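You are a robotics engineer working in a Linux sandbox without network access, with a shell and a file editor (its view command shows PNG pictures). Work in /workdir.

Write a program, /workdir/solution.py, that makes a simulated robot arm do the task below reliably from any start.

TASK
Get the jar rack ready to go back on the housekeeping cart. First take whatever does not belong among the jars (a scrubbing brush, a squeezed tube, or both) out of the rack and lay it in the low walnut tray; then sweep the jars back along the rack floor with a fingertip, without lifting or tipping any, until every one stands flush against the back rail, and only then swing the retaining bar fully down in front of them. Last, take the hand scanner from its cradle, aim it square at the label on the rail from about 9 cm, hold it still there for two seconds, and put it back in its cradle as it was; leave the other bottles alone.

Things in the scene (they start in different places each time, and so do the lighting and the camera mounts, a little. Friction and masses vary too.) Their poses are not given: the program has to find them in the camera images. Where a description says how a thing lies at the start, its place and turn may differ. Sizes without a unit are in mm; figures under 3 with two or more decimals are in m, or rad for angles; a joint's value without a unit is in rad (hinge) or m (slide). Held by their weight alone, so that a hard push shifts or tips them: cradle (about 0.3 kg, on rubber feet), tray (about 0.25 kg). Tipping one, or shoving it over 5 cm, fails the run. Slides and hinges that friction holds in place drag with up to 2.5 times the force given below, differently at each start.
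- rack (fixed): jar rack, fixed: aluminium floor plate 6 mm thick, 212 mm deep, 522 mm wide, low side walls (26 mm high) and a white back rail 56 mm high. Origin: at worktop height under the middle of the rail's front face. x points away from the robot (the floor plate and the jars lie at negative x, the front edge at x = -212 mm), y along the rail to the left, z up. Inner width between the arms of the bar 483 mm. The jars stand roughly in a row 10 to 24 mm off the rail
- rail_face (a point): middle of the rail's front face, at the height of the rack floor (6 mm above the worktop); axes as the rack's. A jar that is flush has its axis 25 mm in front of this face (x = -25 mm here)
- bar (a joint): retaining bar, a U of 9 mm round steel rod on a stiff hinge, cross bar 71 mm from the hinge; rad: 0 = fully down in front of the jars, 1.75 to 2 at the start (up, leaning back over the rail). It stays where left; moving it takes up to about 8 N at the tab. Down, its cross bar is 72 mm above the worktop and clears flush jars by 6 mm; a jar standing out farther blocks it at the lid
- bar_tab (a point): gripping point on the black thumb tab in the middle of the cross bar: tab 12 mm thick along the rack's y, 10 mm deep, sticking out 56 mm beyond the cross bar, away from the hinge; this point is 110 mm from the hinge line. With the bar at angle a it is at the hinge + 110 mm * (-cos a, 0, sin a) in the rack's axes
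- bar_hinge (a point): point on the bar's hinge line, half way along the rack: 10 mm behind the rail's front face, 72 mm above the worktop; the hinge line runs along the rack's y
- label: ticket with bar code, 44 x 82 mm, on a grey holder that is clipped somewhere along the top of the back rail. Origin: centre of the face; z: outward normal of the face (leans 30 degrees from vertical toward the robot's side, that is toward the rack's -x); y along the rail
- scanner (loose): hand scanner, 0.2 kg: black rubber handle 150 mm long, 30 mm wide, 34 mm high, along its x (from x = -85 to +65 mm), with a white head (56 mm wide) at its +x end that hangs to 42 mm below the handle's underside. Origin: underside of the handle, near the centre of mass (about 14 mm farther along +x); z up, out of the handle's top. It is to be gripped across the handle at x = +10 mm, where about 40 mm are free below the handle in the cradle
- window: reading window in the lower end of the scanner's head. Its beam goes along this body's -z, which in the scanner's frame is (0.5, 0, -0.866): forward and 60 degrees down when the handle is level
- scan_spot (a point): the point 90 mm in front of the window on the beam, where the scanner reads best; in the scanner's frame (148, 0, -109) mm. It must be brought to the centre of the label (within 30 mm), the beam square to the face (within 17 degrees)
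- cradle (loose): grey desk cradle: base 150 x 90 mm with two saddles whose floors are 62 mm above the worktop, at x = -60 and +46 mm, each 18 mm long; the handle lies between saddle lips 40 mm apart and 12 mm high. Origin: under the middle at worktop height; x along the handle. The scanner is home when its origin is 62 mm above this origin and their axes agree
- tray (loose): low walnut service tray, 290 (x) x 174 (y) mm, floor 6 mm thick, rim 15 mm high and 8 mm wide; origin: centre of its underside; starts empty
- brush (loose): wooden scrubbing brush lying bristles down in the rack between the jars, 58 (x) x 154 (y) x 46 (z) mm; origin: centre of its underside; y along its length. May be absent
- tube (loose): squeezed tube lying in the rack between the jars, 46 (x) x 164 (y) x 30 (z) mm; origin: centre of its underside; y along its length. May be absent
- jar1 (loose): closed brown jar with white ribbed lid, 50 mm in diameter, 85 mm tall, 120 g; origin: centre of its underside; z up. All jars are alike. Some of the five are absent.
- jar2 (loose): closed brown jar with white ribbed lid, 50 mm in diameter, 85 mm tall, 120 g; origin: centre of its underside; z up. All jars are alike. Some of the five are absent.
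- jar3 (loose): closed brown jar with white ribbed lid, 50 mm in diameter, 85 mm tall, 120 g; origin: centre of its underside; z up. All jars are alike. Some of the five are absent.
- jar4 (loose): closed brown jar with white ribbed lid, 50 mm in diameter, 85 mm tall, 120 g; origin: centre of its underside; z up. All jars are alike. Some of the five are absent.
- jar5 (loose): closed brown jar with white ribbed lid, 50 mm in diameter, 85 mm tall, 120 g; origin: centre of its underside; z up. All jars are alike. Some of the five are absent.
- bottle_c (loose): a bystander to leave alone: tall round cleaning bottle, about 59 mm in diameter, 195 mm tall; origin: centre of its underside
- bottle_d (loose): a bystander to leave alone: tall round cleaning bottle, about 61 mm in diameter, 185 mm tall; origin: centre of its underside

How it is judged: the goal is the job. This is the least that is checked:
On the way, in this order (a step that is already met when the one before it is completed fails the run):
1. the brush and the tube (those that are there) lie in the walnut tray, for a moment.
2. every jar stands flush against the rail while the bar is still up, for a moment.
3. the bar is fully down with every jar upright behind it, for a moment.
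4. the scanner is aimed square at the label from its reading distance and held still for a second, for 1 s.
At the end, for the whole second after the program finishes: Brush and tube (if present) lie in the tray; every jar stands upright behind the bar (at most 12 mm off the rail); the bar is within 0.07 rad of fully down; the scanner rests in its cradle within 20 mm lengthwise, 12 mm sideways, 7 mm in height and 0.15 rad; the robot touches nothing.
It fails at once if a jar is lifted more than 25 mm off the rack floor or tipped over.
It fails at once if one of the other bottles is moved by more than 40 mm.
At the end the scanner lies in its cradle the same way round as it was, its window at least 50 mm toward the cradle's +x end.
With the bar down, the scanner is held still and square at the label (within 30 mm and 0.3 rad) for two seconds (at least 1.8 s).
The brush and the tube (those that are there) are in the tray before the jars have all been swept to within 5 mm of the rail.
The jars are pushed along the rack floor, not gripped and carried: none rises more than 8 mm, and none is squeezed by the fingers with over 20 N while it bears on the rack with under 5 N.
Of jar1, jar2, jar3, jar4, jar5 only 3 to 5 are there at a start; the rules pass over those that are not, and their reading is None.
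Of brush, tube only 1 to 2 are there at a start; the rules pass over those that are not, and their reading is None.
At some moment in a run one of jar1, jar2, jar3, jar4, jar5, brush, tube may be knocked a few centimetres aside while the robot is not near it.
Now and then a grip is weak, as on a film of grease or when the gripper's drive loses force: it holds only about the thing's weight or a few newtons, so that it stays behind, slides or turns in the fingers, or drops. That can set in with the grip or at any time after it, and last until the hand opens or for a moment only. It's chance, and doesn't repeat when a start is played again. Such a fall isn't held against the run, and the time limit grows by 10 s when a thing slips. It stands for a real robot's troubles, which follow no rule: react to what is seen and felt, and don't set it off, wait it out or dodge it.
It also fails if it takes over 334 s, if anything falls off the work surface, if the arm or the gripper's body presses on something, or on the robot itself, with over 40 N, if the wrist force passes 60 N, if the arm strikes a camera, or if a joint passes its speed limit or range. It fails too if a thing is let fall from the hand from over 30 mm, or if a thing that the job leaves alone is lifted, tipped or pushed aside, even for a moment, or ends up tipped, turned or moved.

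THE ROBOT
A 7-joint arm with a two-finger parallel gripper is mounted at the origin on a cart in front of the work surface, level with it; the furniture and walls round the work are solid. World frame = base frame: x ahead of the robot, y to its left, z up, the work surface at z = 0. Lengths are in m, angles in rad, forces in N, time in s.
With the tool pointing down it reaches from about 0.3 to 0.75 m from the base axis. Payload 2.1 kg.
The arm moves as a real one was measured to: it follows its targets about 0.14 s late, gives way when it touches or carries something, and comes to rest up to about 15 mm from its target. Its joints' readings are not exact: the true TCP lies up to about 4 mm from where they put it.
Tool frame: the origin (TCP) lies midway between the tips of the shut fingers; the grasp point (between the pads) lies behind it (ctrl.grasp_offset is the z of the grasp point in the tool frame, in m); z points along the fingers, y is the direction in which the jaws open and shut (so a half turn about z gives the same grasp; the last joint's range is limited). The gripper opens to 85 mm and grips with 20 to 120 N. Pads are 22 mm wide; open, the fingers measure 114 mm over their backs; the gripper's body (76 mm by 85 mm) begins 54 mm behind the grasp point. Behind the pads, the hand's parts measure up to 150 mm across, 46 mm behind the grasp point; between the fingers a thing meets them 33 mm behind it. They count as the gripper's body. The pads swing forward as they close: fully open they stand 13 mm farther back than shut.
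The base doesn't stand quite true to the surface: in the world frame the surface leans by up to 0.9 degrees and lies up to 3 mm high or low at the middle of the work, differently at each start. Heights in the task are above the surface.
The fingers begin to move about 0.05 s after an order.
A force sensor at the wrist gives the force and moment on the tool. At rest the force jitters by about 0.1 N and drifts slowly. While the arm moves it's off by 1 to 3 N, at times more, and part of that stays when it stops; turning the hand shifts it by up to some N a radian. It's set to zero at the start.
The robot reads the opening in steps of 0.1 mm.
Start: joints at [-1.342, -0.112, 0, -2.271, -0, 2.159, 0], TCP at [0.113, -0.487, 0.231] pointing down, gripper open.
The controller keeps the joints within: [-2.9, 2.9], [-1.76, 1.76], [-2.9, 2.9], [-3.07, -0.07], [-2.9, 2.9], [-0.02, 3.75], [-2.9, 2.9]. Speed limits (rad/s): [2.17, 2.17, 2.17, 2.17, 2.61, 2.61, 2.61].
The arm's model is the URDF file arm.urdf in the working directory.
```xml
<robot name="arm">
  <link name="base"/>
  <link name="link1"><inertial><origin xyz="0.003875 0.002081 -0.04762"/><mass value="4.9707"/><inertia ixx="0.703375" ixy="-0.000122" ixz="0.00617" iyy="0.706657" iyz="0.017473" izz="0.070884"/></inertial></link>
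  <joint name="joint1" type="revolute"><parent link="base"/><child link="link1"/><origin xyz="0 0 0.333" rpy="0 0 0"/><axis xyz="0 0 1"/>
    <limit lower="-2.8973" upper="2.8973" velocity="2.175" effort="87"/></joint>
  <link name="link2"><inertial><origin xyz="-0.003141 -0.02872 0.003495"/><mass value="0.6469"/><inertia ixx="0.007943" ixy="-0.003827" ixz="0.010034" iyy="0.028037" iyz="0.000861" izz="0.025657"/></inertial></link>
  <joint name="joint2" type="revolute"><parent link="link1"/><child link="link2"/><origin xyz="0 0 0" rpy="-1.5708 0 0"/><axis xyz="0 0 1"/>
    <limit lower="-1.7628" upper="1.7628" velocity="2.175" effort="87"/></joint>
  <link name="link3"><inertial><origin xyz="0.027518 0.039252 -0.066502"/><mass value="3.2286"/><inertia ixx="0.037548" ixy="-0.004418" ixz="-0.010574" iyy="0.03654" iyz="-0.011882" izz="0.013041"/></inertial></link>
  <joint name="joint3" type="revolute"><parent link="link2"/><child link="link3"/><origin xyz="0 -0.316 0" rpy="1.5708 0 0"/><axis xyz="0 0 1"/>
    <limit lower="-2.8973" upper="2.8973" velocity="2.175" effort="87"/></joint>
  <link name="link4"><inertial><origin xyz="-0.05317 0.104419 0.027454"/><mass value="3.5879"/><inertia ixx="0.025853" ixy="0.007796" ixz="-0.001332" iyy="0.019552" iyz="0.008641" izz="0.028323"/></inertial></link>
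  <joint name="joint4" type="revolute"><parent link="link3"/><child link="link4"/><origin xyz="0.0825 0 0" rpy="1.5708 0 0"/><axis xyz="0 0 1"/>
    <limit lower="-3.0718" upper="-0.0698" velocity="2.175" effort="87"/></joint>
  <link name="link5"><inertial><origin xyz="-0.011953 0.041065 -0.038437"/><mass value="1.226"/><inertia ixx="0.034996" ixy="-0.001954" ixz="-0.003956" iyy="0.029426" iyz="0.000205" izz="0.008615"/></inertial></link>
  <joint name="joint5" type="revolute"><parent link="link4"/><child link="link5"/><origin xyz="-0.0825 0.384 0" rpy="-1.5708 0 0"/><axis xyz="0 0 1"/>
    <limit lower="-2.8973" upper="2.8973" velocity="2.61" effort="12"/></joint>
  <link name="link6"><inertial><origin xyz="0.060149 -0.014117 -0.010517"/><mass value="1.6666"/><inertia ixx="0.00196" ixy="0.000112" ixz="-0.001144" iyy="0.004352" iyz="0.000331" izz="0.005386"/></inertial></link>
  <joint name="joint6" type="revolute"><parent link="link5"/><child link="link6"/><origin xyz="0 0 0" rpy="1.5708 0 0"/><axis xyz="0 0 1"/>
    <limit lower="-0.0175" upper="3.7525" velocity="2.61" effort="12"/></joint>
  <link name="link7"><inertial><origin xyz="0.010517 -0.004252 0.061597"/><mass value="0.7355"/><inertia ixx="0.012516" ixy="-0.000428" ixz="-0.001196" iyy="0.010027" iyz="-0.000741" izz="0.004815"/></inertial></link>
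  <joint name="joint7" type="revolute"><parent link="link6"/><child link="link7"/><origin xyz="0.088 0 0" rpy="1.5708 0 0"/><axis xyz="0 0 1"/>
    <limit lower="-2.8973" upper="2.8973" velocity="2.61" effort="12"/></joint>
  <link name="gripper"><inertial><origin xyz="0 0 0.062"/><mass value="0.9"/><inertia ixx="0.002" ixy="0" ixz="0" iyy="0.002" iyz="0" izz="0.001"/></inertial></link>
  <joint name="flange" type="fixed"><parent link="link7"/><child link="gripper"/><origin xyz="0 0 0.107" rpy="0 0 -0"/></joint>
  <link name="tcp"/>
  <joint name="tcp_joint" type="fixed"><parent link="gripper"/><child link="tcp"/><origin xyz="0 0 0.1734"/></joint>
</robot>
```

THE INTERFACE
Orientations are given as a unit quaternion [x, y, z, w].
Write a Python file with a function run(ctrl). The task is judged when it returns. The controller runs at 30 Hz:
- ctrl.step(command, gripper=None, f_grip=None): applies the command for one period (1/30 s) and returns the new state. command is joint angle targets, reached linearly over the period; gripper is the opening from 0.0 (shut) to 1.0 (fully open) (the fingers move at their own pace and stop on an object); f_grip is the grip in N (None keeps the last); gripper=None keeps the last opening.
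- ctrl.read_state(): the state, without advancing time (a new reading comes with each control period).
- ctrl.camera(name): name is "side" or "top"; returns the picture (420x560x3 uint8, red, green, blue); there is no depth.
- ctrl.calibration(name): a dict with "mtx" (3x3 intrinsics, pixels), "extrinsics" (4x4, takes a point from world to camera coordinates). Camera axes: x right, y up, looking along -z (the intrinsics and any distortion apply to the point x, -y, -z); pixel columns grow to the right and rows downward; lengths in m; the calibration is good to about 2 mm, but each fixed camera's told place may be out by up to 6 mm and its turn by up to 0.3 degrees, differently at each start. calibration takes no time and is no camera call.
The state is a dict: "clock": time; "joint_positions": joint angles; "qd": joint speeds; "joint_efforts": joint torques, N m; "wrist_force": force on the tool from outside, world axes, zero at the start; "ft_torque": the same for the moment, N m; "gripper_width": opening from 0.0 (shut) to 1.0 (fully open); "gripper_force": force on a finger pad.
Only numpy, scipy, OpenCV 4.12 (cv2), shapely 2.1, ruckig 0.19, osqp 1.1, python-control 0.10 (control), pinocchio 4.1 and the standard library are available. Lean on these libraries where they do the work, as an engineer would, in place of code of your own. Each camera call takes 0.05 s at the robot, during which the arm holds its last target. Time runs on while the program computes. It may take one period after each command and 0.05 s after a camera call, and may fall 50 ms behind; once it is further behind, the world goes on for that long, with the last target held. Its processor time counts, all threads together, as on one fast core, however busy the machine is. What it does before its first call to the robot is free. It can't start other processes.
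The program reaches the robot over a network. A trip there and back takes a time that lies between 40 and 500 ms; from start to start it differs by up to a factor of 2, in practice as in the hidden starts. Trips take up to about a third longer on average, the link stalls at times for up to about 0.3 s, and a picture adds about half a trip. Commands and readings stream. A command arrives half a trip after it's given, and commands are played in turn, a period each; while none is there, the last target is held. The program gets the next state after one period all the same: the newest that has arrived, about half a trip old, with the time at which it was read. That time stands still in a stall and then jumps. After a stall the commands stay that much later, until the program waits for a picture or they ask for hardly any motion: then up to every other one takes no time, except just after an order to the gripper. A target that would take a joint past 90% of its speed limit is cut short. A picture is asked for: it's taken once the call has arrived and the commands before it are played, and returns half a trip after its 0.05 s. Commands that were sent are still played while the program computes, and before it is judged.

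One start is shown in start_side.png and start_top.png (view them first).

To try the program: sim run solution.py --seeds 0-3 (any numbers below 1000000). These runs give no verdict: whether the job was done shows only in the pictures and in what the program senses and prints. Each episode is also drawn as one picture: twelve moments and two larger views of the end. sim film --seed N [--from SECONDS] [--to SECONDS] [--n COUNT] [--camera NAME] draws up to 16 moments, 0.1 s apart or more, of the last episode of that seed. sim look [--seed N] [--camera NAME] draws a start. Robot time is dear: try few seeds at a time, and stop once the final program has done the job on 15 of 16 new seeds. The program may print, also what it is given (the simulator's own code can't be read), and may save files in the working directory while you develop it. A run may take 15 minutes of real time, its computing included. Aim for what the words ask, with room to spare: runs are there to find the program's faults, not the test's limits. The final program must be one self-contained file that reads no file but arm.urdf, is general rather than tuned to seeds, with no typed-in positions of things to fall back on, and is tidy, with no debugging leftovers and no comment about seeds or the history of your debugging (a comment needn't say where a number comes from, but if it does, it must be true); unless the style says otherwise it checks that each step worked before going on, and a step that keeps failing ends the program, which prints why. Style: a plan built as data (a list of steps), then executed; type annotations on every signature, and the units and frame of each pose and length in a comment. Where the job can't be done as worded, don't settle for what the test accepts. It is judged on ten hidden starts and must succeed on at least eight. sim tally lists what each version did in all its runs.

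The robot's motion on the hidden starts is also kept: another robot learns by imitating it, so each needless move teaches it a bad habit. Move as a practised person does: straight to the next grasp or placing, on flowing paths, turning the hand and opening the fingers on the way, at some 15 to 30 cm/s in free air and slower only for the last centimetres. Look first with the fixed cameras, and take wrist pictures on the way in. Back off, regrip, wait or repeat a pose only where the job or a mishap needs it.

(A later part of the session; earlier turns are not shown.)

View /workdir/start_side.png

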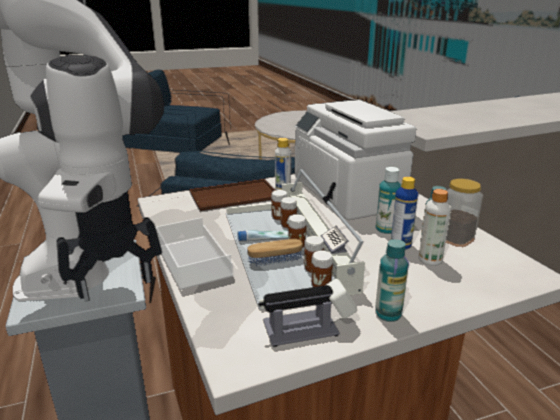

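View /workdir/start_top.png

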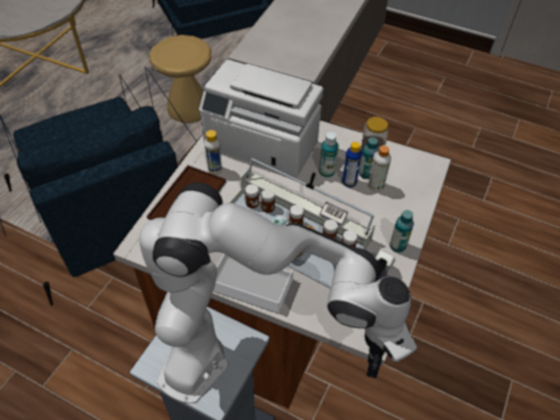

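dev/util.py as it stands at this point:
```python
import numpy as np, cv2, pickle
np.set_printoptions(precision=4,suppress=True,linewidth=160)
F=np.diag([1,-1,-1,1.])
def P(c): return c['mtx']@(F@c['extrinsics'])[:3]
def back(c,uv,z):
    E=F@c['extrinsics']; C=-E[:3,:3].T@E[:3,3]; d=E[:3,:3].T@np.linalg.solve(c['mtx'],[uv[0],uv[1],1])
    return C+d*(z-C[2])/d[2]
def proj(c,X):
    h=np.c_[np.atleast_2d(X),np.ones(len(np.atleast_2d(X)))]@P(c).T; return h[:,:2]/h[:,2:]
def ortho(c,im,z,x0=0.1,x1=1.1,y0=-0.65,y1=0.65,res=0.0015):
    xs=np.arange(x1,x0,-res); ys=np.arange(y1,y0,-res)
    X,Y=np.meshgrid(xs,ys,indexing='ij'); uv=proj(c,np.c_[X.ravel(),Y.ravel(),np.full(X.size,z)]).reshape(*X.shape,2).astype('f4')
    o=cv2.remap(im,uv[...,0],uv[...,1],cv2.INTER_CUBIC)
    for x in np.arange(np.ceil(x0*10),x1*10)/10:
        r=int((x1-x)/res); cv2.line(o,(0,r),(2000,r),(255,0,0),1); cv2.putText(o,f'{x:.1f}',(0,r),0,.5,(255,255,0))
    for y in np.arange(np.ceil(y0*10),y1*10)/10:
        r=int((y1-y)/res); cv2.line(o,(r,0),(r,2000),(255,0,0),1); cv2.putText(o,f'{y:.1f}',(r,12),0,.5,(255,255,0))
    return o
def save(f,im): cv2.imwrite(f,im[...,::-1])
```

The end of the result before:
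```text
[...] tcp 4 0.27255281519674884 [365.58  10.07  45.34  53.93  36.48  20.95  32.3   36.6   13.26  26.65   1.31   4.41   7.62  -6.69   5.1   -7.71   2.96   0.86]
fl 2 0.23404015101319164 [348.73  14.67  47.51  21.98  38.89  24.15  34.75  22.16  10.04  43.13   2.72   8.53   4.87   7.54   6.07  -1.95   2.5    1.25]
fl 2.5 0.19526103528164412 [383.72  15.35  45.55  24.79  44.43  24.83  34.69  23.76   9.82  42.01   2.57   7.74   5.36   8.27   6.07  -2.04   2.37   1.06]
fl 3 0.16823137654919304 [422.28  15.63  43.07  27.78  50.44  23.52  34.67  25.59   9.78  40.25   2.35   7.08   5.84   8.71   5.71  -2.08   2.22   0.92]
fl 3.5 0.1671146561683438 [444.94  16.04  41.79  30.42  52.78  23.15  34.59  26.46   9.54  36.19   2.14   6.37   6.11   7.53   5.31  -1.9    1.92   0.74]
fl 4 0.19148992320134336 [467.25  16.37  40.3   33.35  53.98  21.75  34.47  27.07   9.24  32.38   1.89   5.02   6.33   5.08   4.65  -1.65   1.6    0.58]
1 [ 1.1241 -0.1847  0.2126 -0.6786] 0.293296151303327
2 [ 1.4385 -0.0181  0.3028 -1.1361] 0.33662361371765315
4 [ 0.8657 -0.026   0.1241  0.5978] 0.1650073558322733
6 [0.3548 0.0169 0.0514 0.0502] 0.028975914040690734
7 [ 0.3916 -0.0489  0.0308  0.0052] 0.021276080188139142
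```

```bash
cd /workdir; cat > dev/grab.py <<'E'
import numpy as np, pickle, glob, time
def run(ctrl):
    cal={n:ctrl.calibration(n) for n in ('side','top')}
    s=ctrl.read_state(); im={n:ctrl.camera(n) for n in cal}; t=ctrl.read_state()['clock']
    k=int(abs(cal['side']['extrinsics'][0,3])*1e7)
    pickle.dump((cal,im,s),open(f'dev/data/start_{k}.pkl','wb')); print(k,t)
E
sim run dev/grab.py --seeds 0-23 | grep -v peaks | grep -v printed | paste - - | tee dev/data/index.txt; python - <<'E'
import re,os
for l in open('/workdir/dev/data/index.txt'):
    m=re.match(r'seed (\d+).*\t\s*(\d+) ',l)
    if m: os.rename(f'/workdir/dev/data/start_{m[2]}.pkl',f'/workdir/dev/data/s{m[1]}.pkl')
E
ls dev/data
```

```text
seed 0: ran (1.61 s)	    4973772 0.2667
seed 1: ran (1.64 s)	    5050628 0.3
seed 2: ran (1.63 s)	    5073986 0.2917
seed 3: ran (1.56 s)	    5108863 0.2333
seed 4: ran (1.6 s)	    5190635 0.2667
seed 5: ran (1.52 s)	    4915539 0.2
seed 6: ran (1.6 s)	    5010651 0.2667
seed 7: ran (1.56 s)	    5027665 0.2333
seed 8: ran (1.56 s)	    5219056 0.2333
seed 9: ran (1.58 s)	    5123198 0.2583
seed 10: ran (1.59 s)	    4969882 0.2583
seed 11: ran (1.62 s)	    4982744 0.2833
seed 12: ran (1.59 s)	    5115590 0.2667
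seed 13: ran (1.55 s)	    5154856 0.225
seed 14: ran (1.62 s)	    5193668 0.2833
seed 15: ran (1.62 s)	    5136215 0.2917
seed 16: ran (1.61 s)	    4999090 0.275
seed 17: ran (1.54 s)	    4872492 0.2167
seed 18: ran (1.57 s)	    4971641 0.25
seed 19: ran (1.67 s)	    5021391 0.3583
seed 20: ran (1.65 s)	    5171158 0.3083
seed 21: ran (1.62 s)	    4845403 0.2833
seed 22: ran (1.53 s)	    4889492 0.2167
seed 23: ran (1.53 s)	    4942407 0.2083
24 run	
index.txt
p0.pkl
p1.pkl
s0.pkl
s1.pkl
s10.pkl
s11.pkl
s12.pkl
s13.pkl
s14.pkl
s15.pkl
s16.pkl
s17.pkl
s18.pkl
s19.pkl
s2.pkl
s20.pkl
s21.pkl
s22.pkl
s23.pkl
s3.pkl
s4.pkl
s5.pkl
s6.pkl
s7.pkl
s8.pkl
s9.pkl
```

```bash
cd /workdir/dev; python -c "
from util import *
def crop(c,im,X,w,h,z):
    uv=proj(c,X)[0]
    return cv2.warpAffine(im,np.array([[z,0,w/2-z*uv[0]],[0,z,h/2-z*uv[1]]]),(w,h),flags=cv2.INTER_CUBIC)
rows=[]
for s in (1,2,7):
    cal,im,_=pickle.load(open(f'data/s{s}.pkl','rb'))
    rows.append(np.hstack([crop(cal['side'],im['side'],[.6,-.05,.07],1000,660,5),crop(cal['top'],im['top'],[.63,-.02,.05],1000,660,6)]))
save('/tmp/a.png',np.vstack(rows))
"
```

View /tmp/a.png

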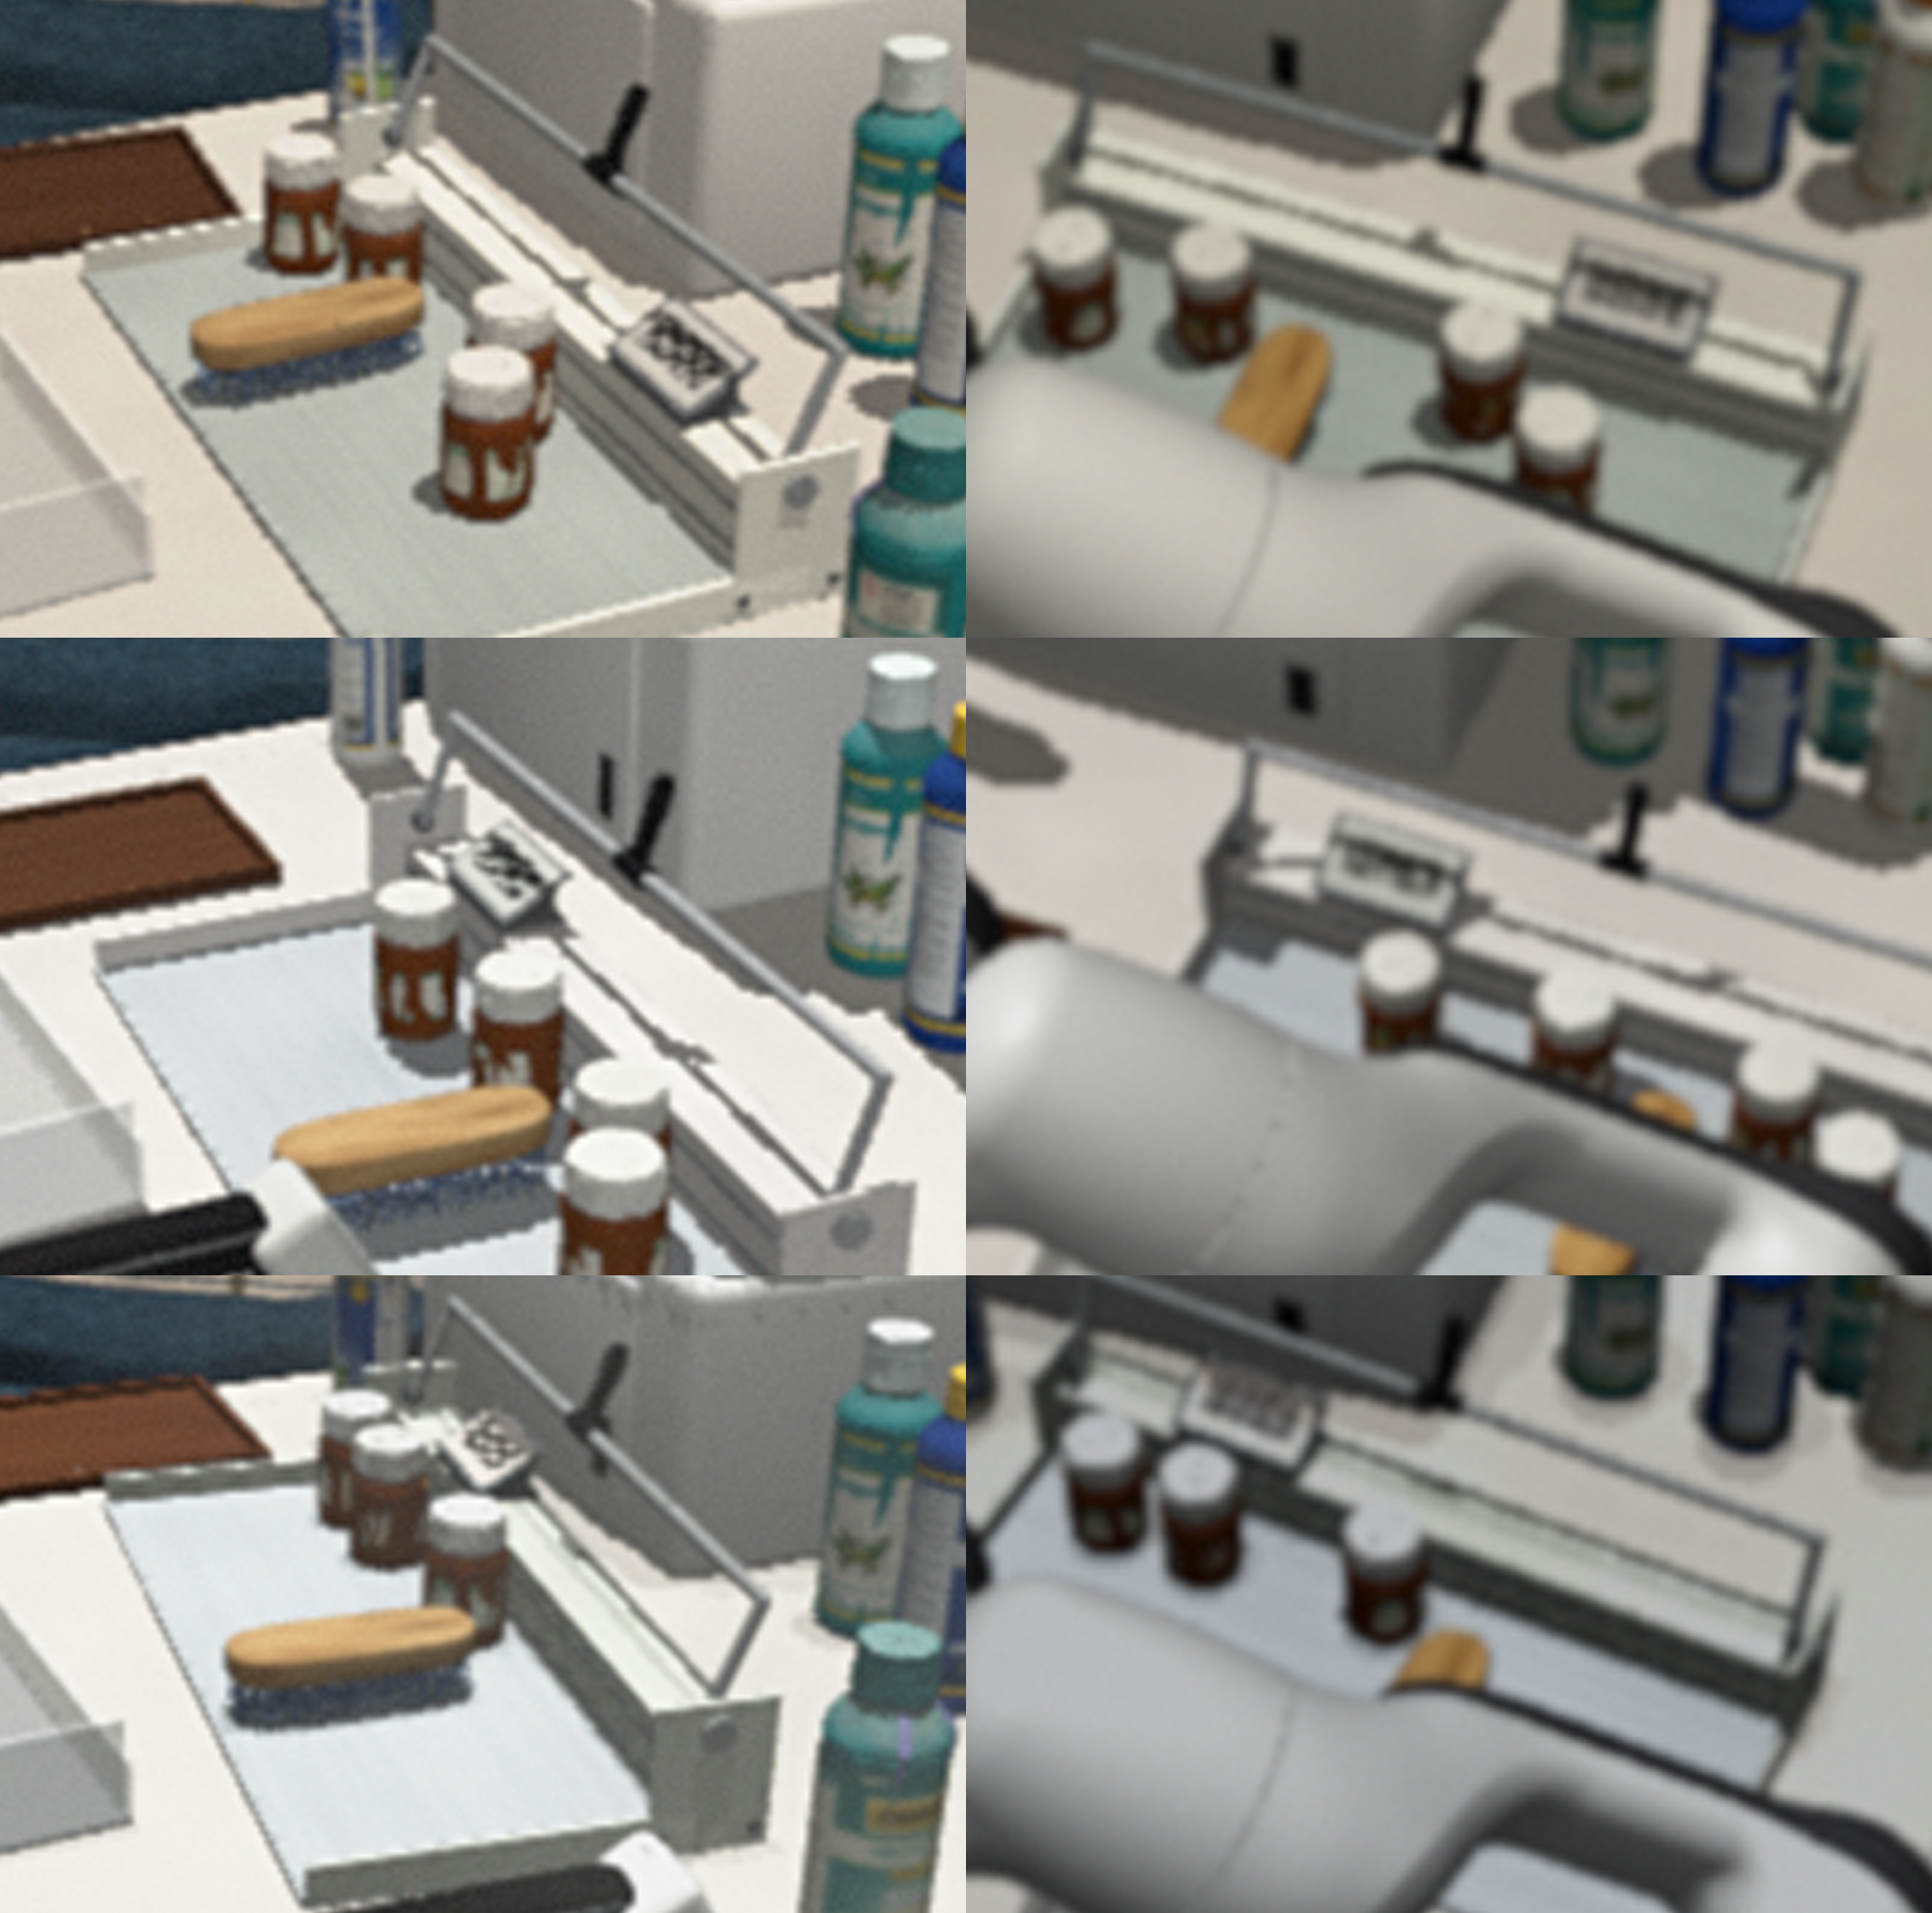

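```bash
cd /workdir/dev; cat >> util.py <<'E'
def crop(c,im,X,w,h,z):
    uv=proj(c,X)[0]
    return cv2.warpAffine(im,np.array([[z,0,w/2-z*uv[0]],[0,z,h/2-z*uv[1]]]),(w,h),flags=cv2.INTER_CUBIC)
E
python -c "
from util import *
cal,pics,log=pickle.load(open('data/p1.pkl','rb')); im=pics[-2][1]
rows=[np.hstack([crop(cal[n],im[n],X,950,600,z) for n,z in (('side',zz),('top',12))]) for X,zz in (([.44,-.38,.05],8),([.52,-.03,.02],11))]
r=[]
for s in (15,10):
  cal,im,_=pickle.load(open(f'data/s{s}.pkl','rb')); r.append(crop(cal['side'],im['side'],[.5,-.2,.04],950,700,6))
save('/tmp/a.png',np.vstack(rows+[np.hstack(r)]))
"
```

View /tmp/a.png

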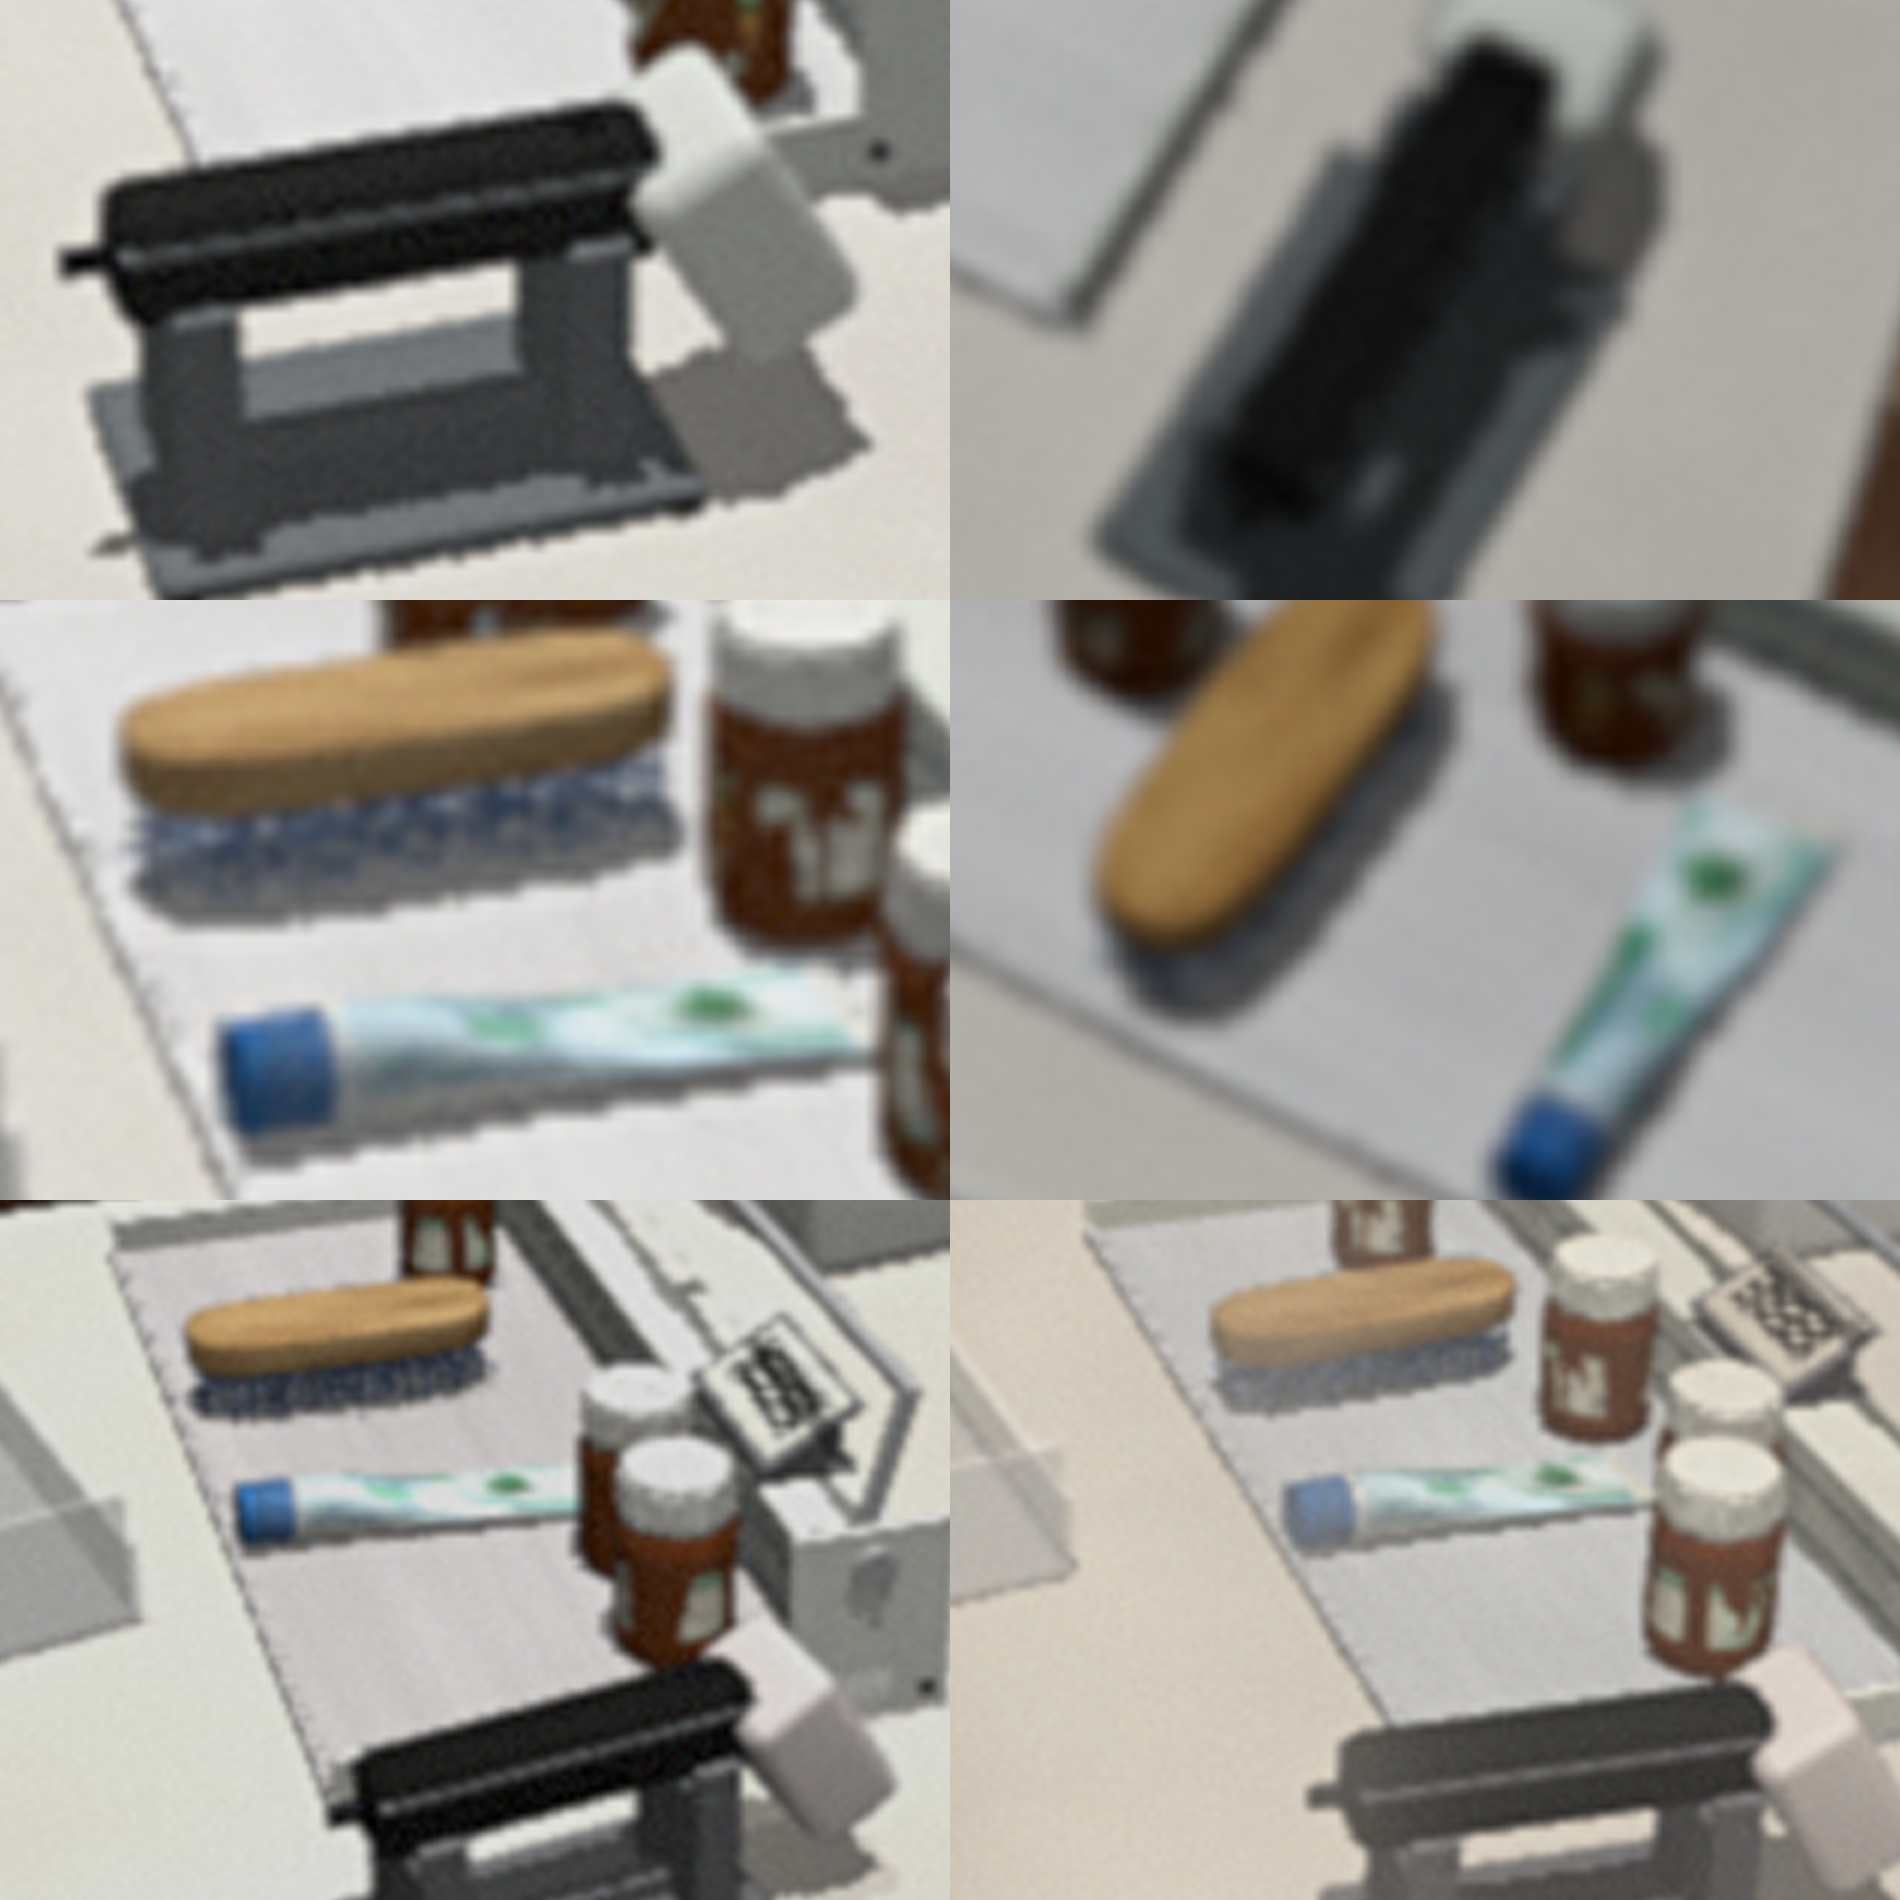

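```bash
cd /workdir/dev; cat > col.py <<'E'
from util import *
def ramp(x,a,b): return np.clip((x-a)/(b-a),0,1)
def maps(c,im):
    g=np.mgrid[.3:.8:.01,-.4:.4:.01].reshape(2,-1).T; uv=proj(c,np.c_[g,0*g[:,0]]).astype(int)
    px=im[uv[:,1].clip(0,419),uv[:,0].clip(0,559)].astype('f4'); l=px.sum(1)
    w=px[(l>=np.percentile(l,75))&(l<=np.percentile(l,95))].mean(0)
    f=cv2.GaussianBlur(im.astype('f4')/w,(0,0),.6); R,G,B=cv2.split(f); L=f.mean(2)
    brown=ramp((R-G)/(L+.15),.1,.25)*ramp((G-B)/(R-G+1e-3),.95,.7)
    wood=ramp((G-B)/(L+.15),.12,.22)*ramp((G-B)/np.maximum(R-G,1e-3),.7,.95)*ramp((R-G)/(L+.15),.04,.1)
    blue=ramp((B-R)/(L+.15),.25,.45)
    teal=ramp(G-R,.03,.09)*ramp(L,.3,.45)
    black=ramp(L,.45,.15)*ramp(f.max(2)-f.min(2),.12,.06)
    return w,np.dstack([brown,wood,blue]),np.dstack([black,teal,0*L]),f
for n in ('side','top'):
  rows=[]
  for s in (0,4,6,7,10,17,20,22):
    cal,im,_=pickle.load(open(f'data/s{s}.pkl','rb')); w,a,b,f=maps(cal[n],im[n]); print(n,s,w)
    rows.append(np.hstack([(x.clip(0,1)*255).astype('u1')[(150 if n=='side' else 130):(350 if n=='side' else 330),150:400] for x in (f*.9,a,b)]))
  m=np.hstack([np.vstack(rows[:4]),np.vstack(rows[4:])])
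  save(f'/tmp/c_{n}.png',cv2.resize(m,None,fx=1.33,fy=1.33))
E
python col.py
```

View /tmp/c_side.png

View /tmp/c_top.png

```text
side 0 [223.4157 221.9699 217.3385]
side 4 [213.9989 212.7602 205.6954]
side 6 [218.0787 214.6076 212.5129]
side 7 [239.0292 237.7886 232.5735]
side 10 [211.8447 203.6871 189.8318]
side 17 [216.0098 200.871  182.9828]
side 20 [194.1808 191.7952 185.0192]
side 22 [221.5761 219.3106 208.3873]
top 0 [194.7697 195.1933 191.8448]
top 4 [198.4378 203.3276 207.8627]
top 6 [170.0543 170.2255 174.517 ]
top 7 [183.1041 184.4516 183.1768]
top 10 [195.0872 192.1118 188.7076]
top 17 [176.1928 168.2359 155.9605]
top 20 [162.5273 163.9516 162.201 ]
top 22 [205.9607 208.0083 213.2372]
```

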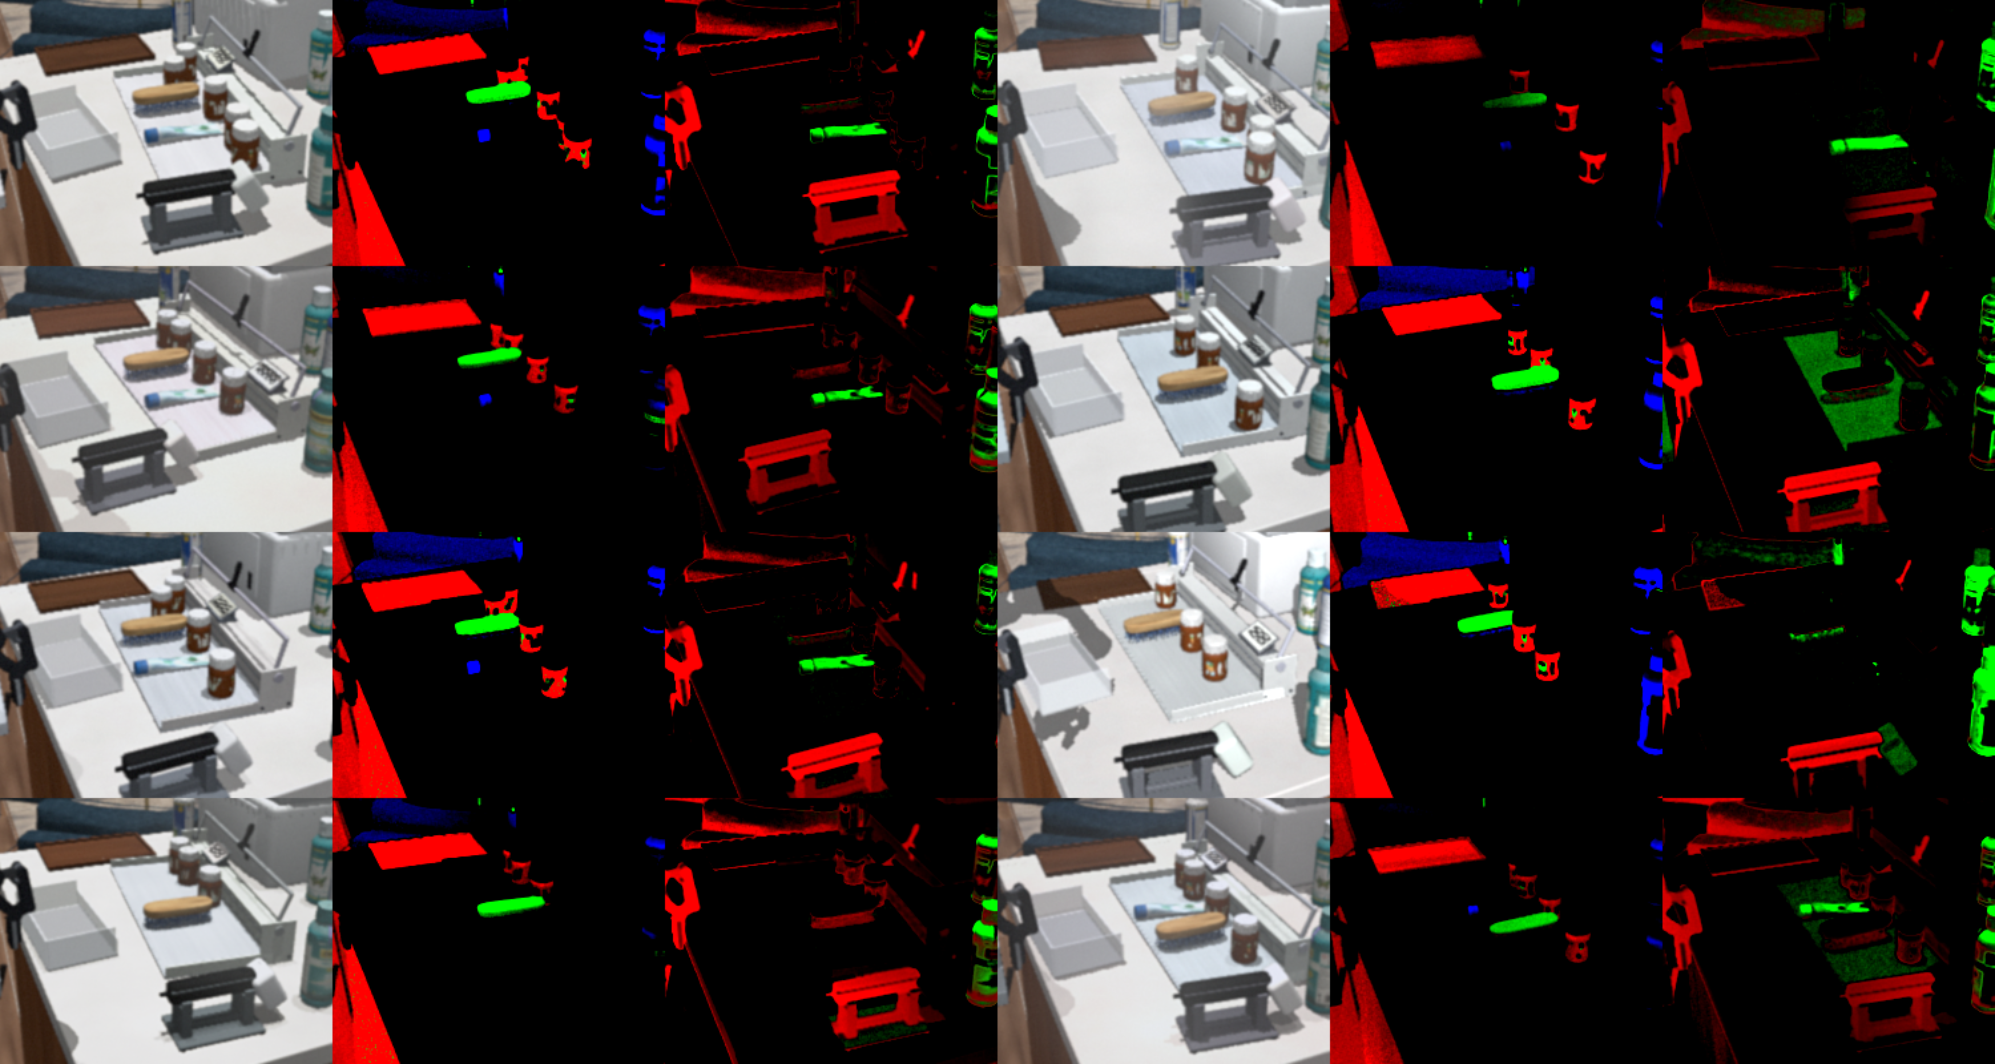

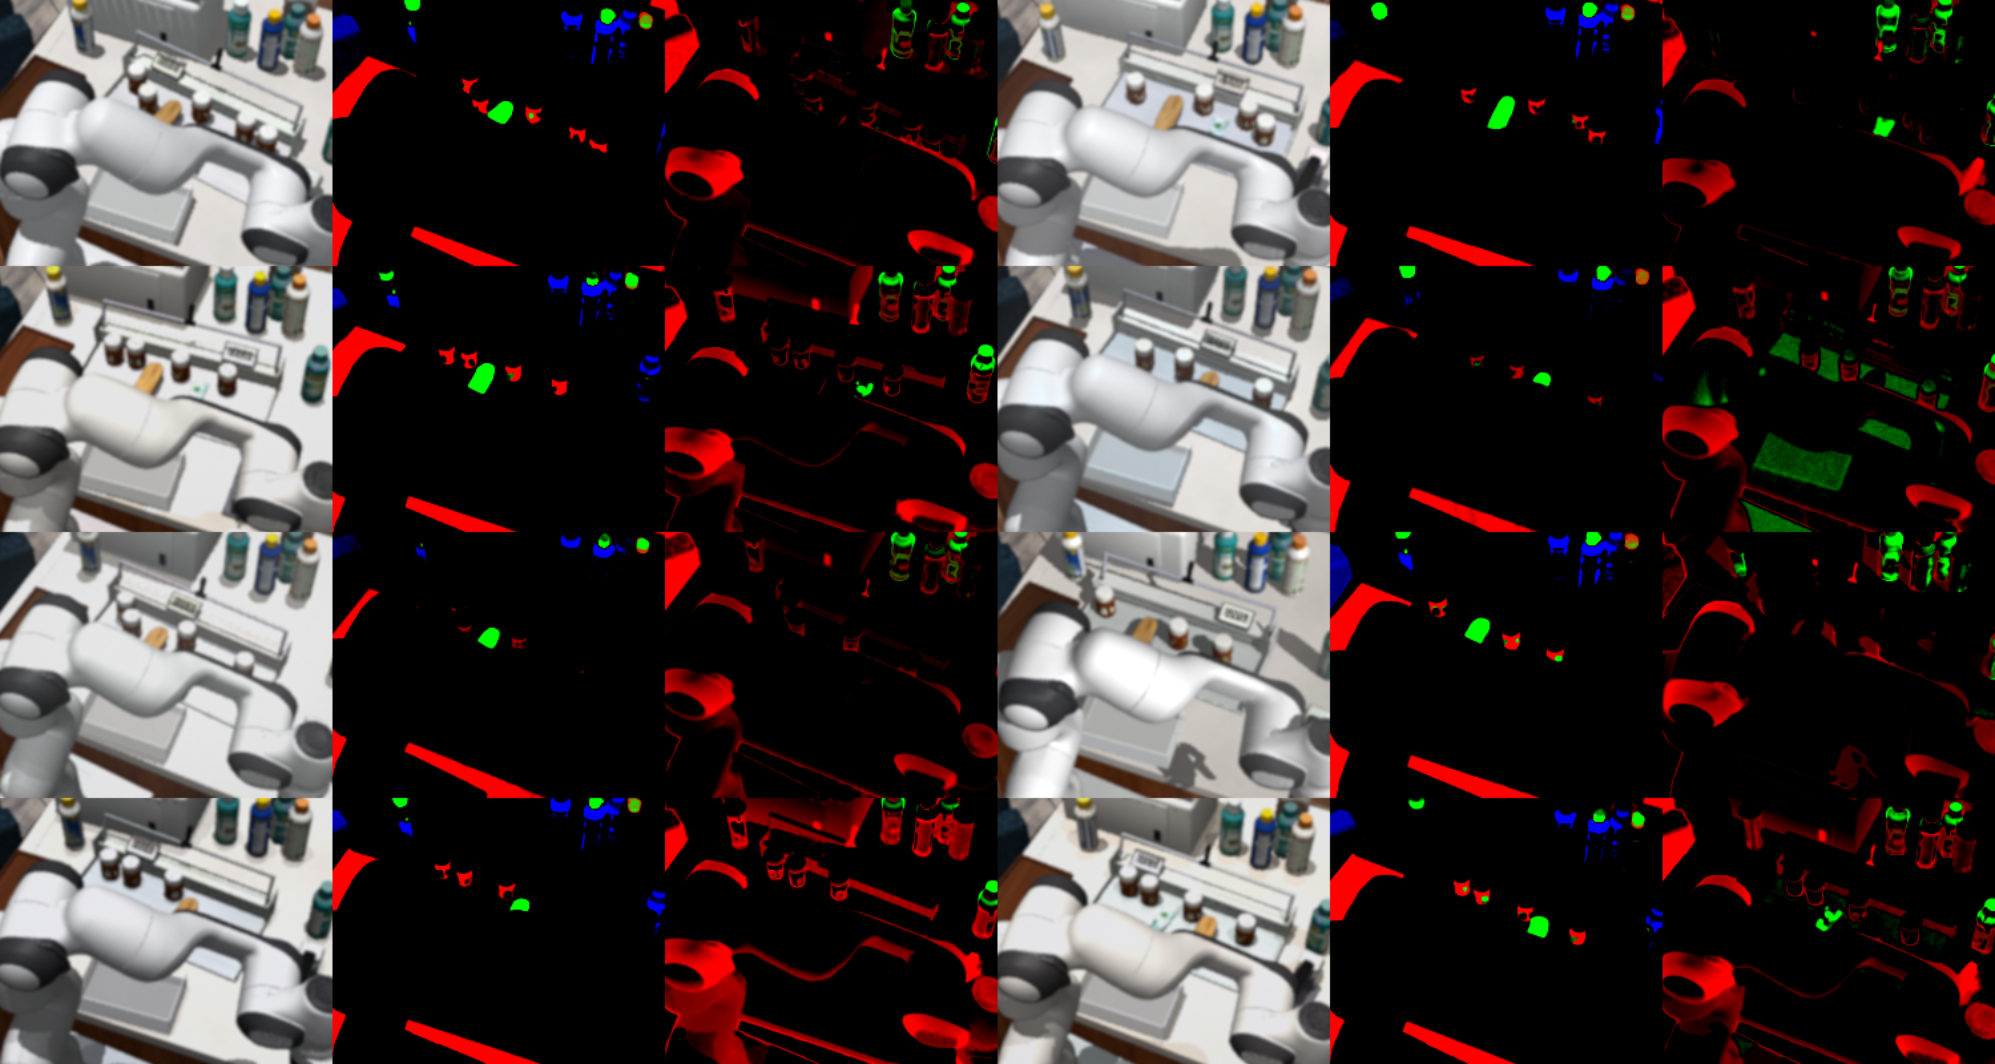

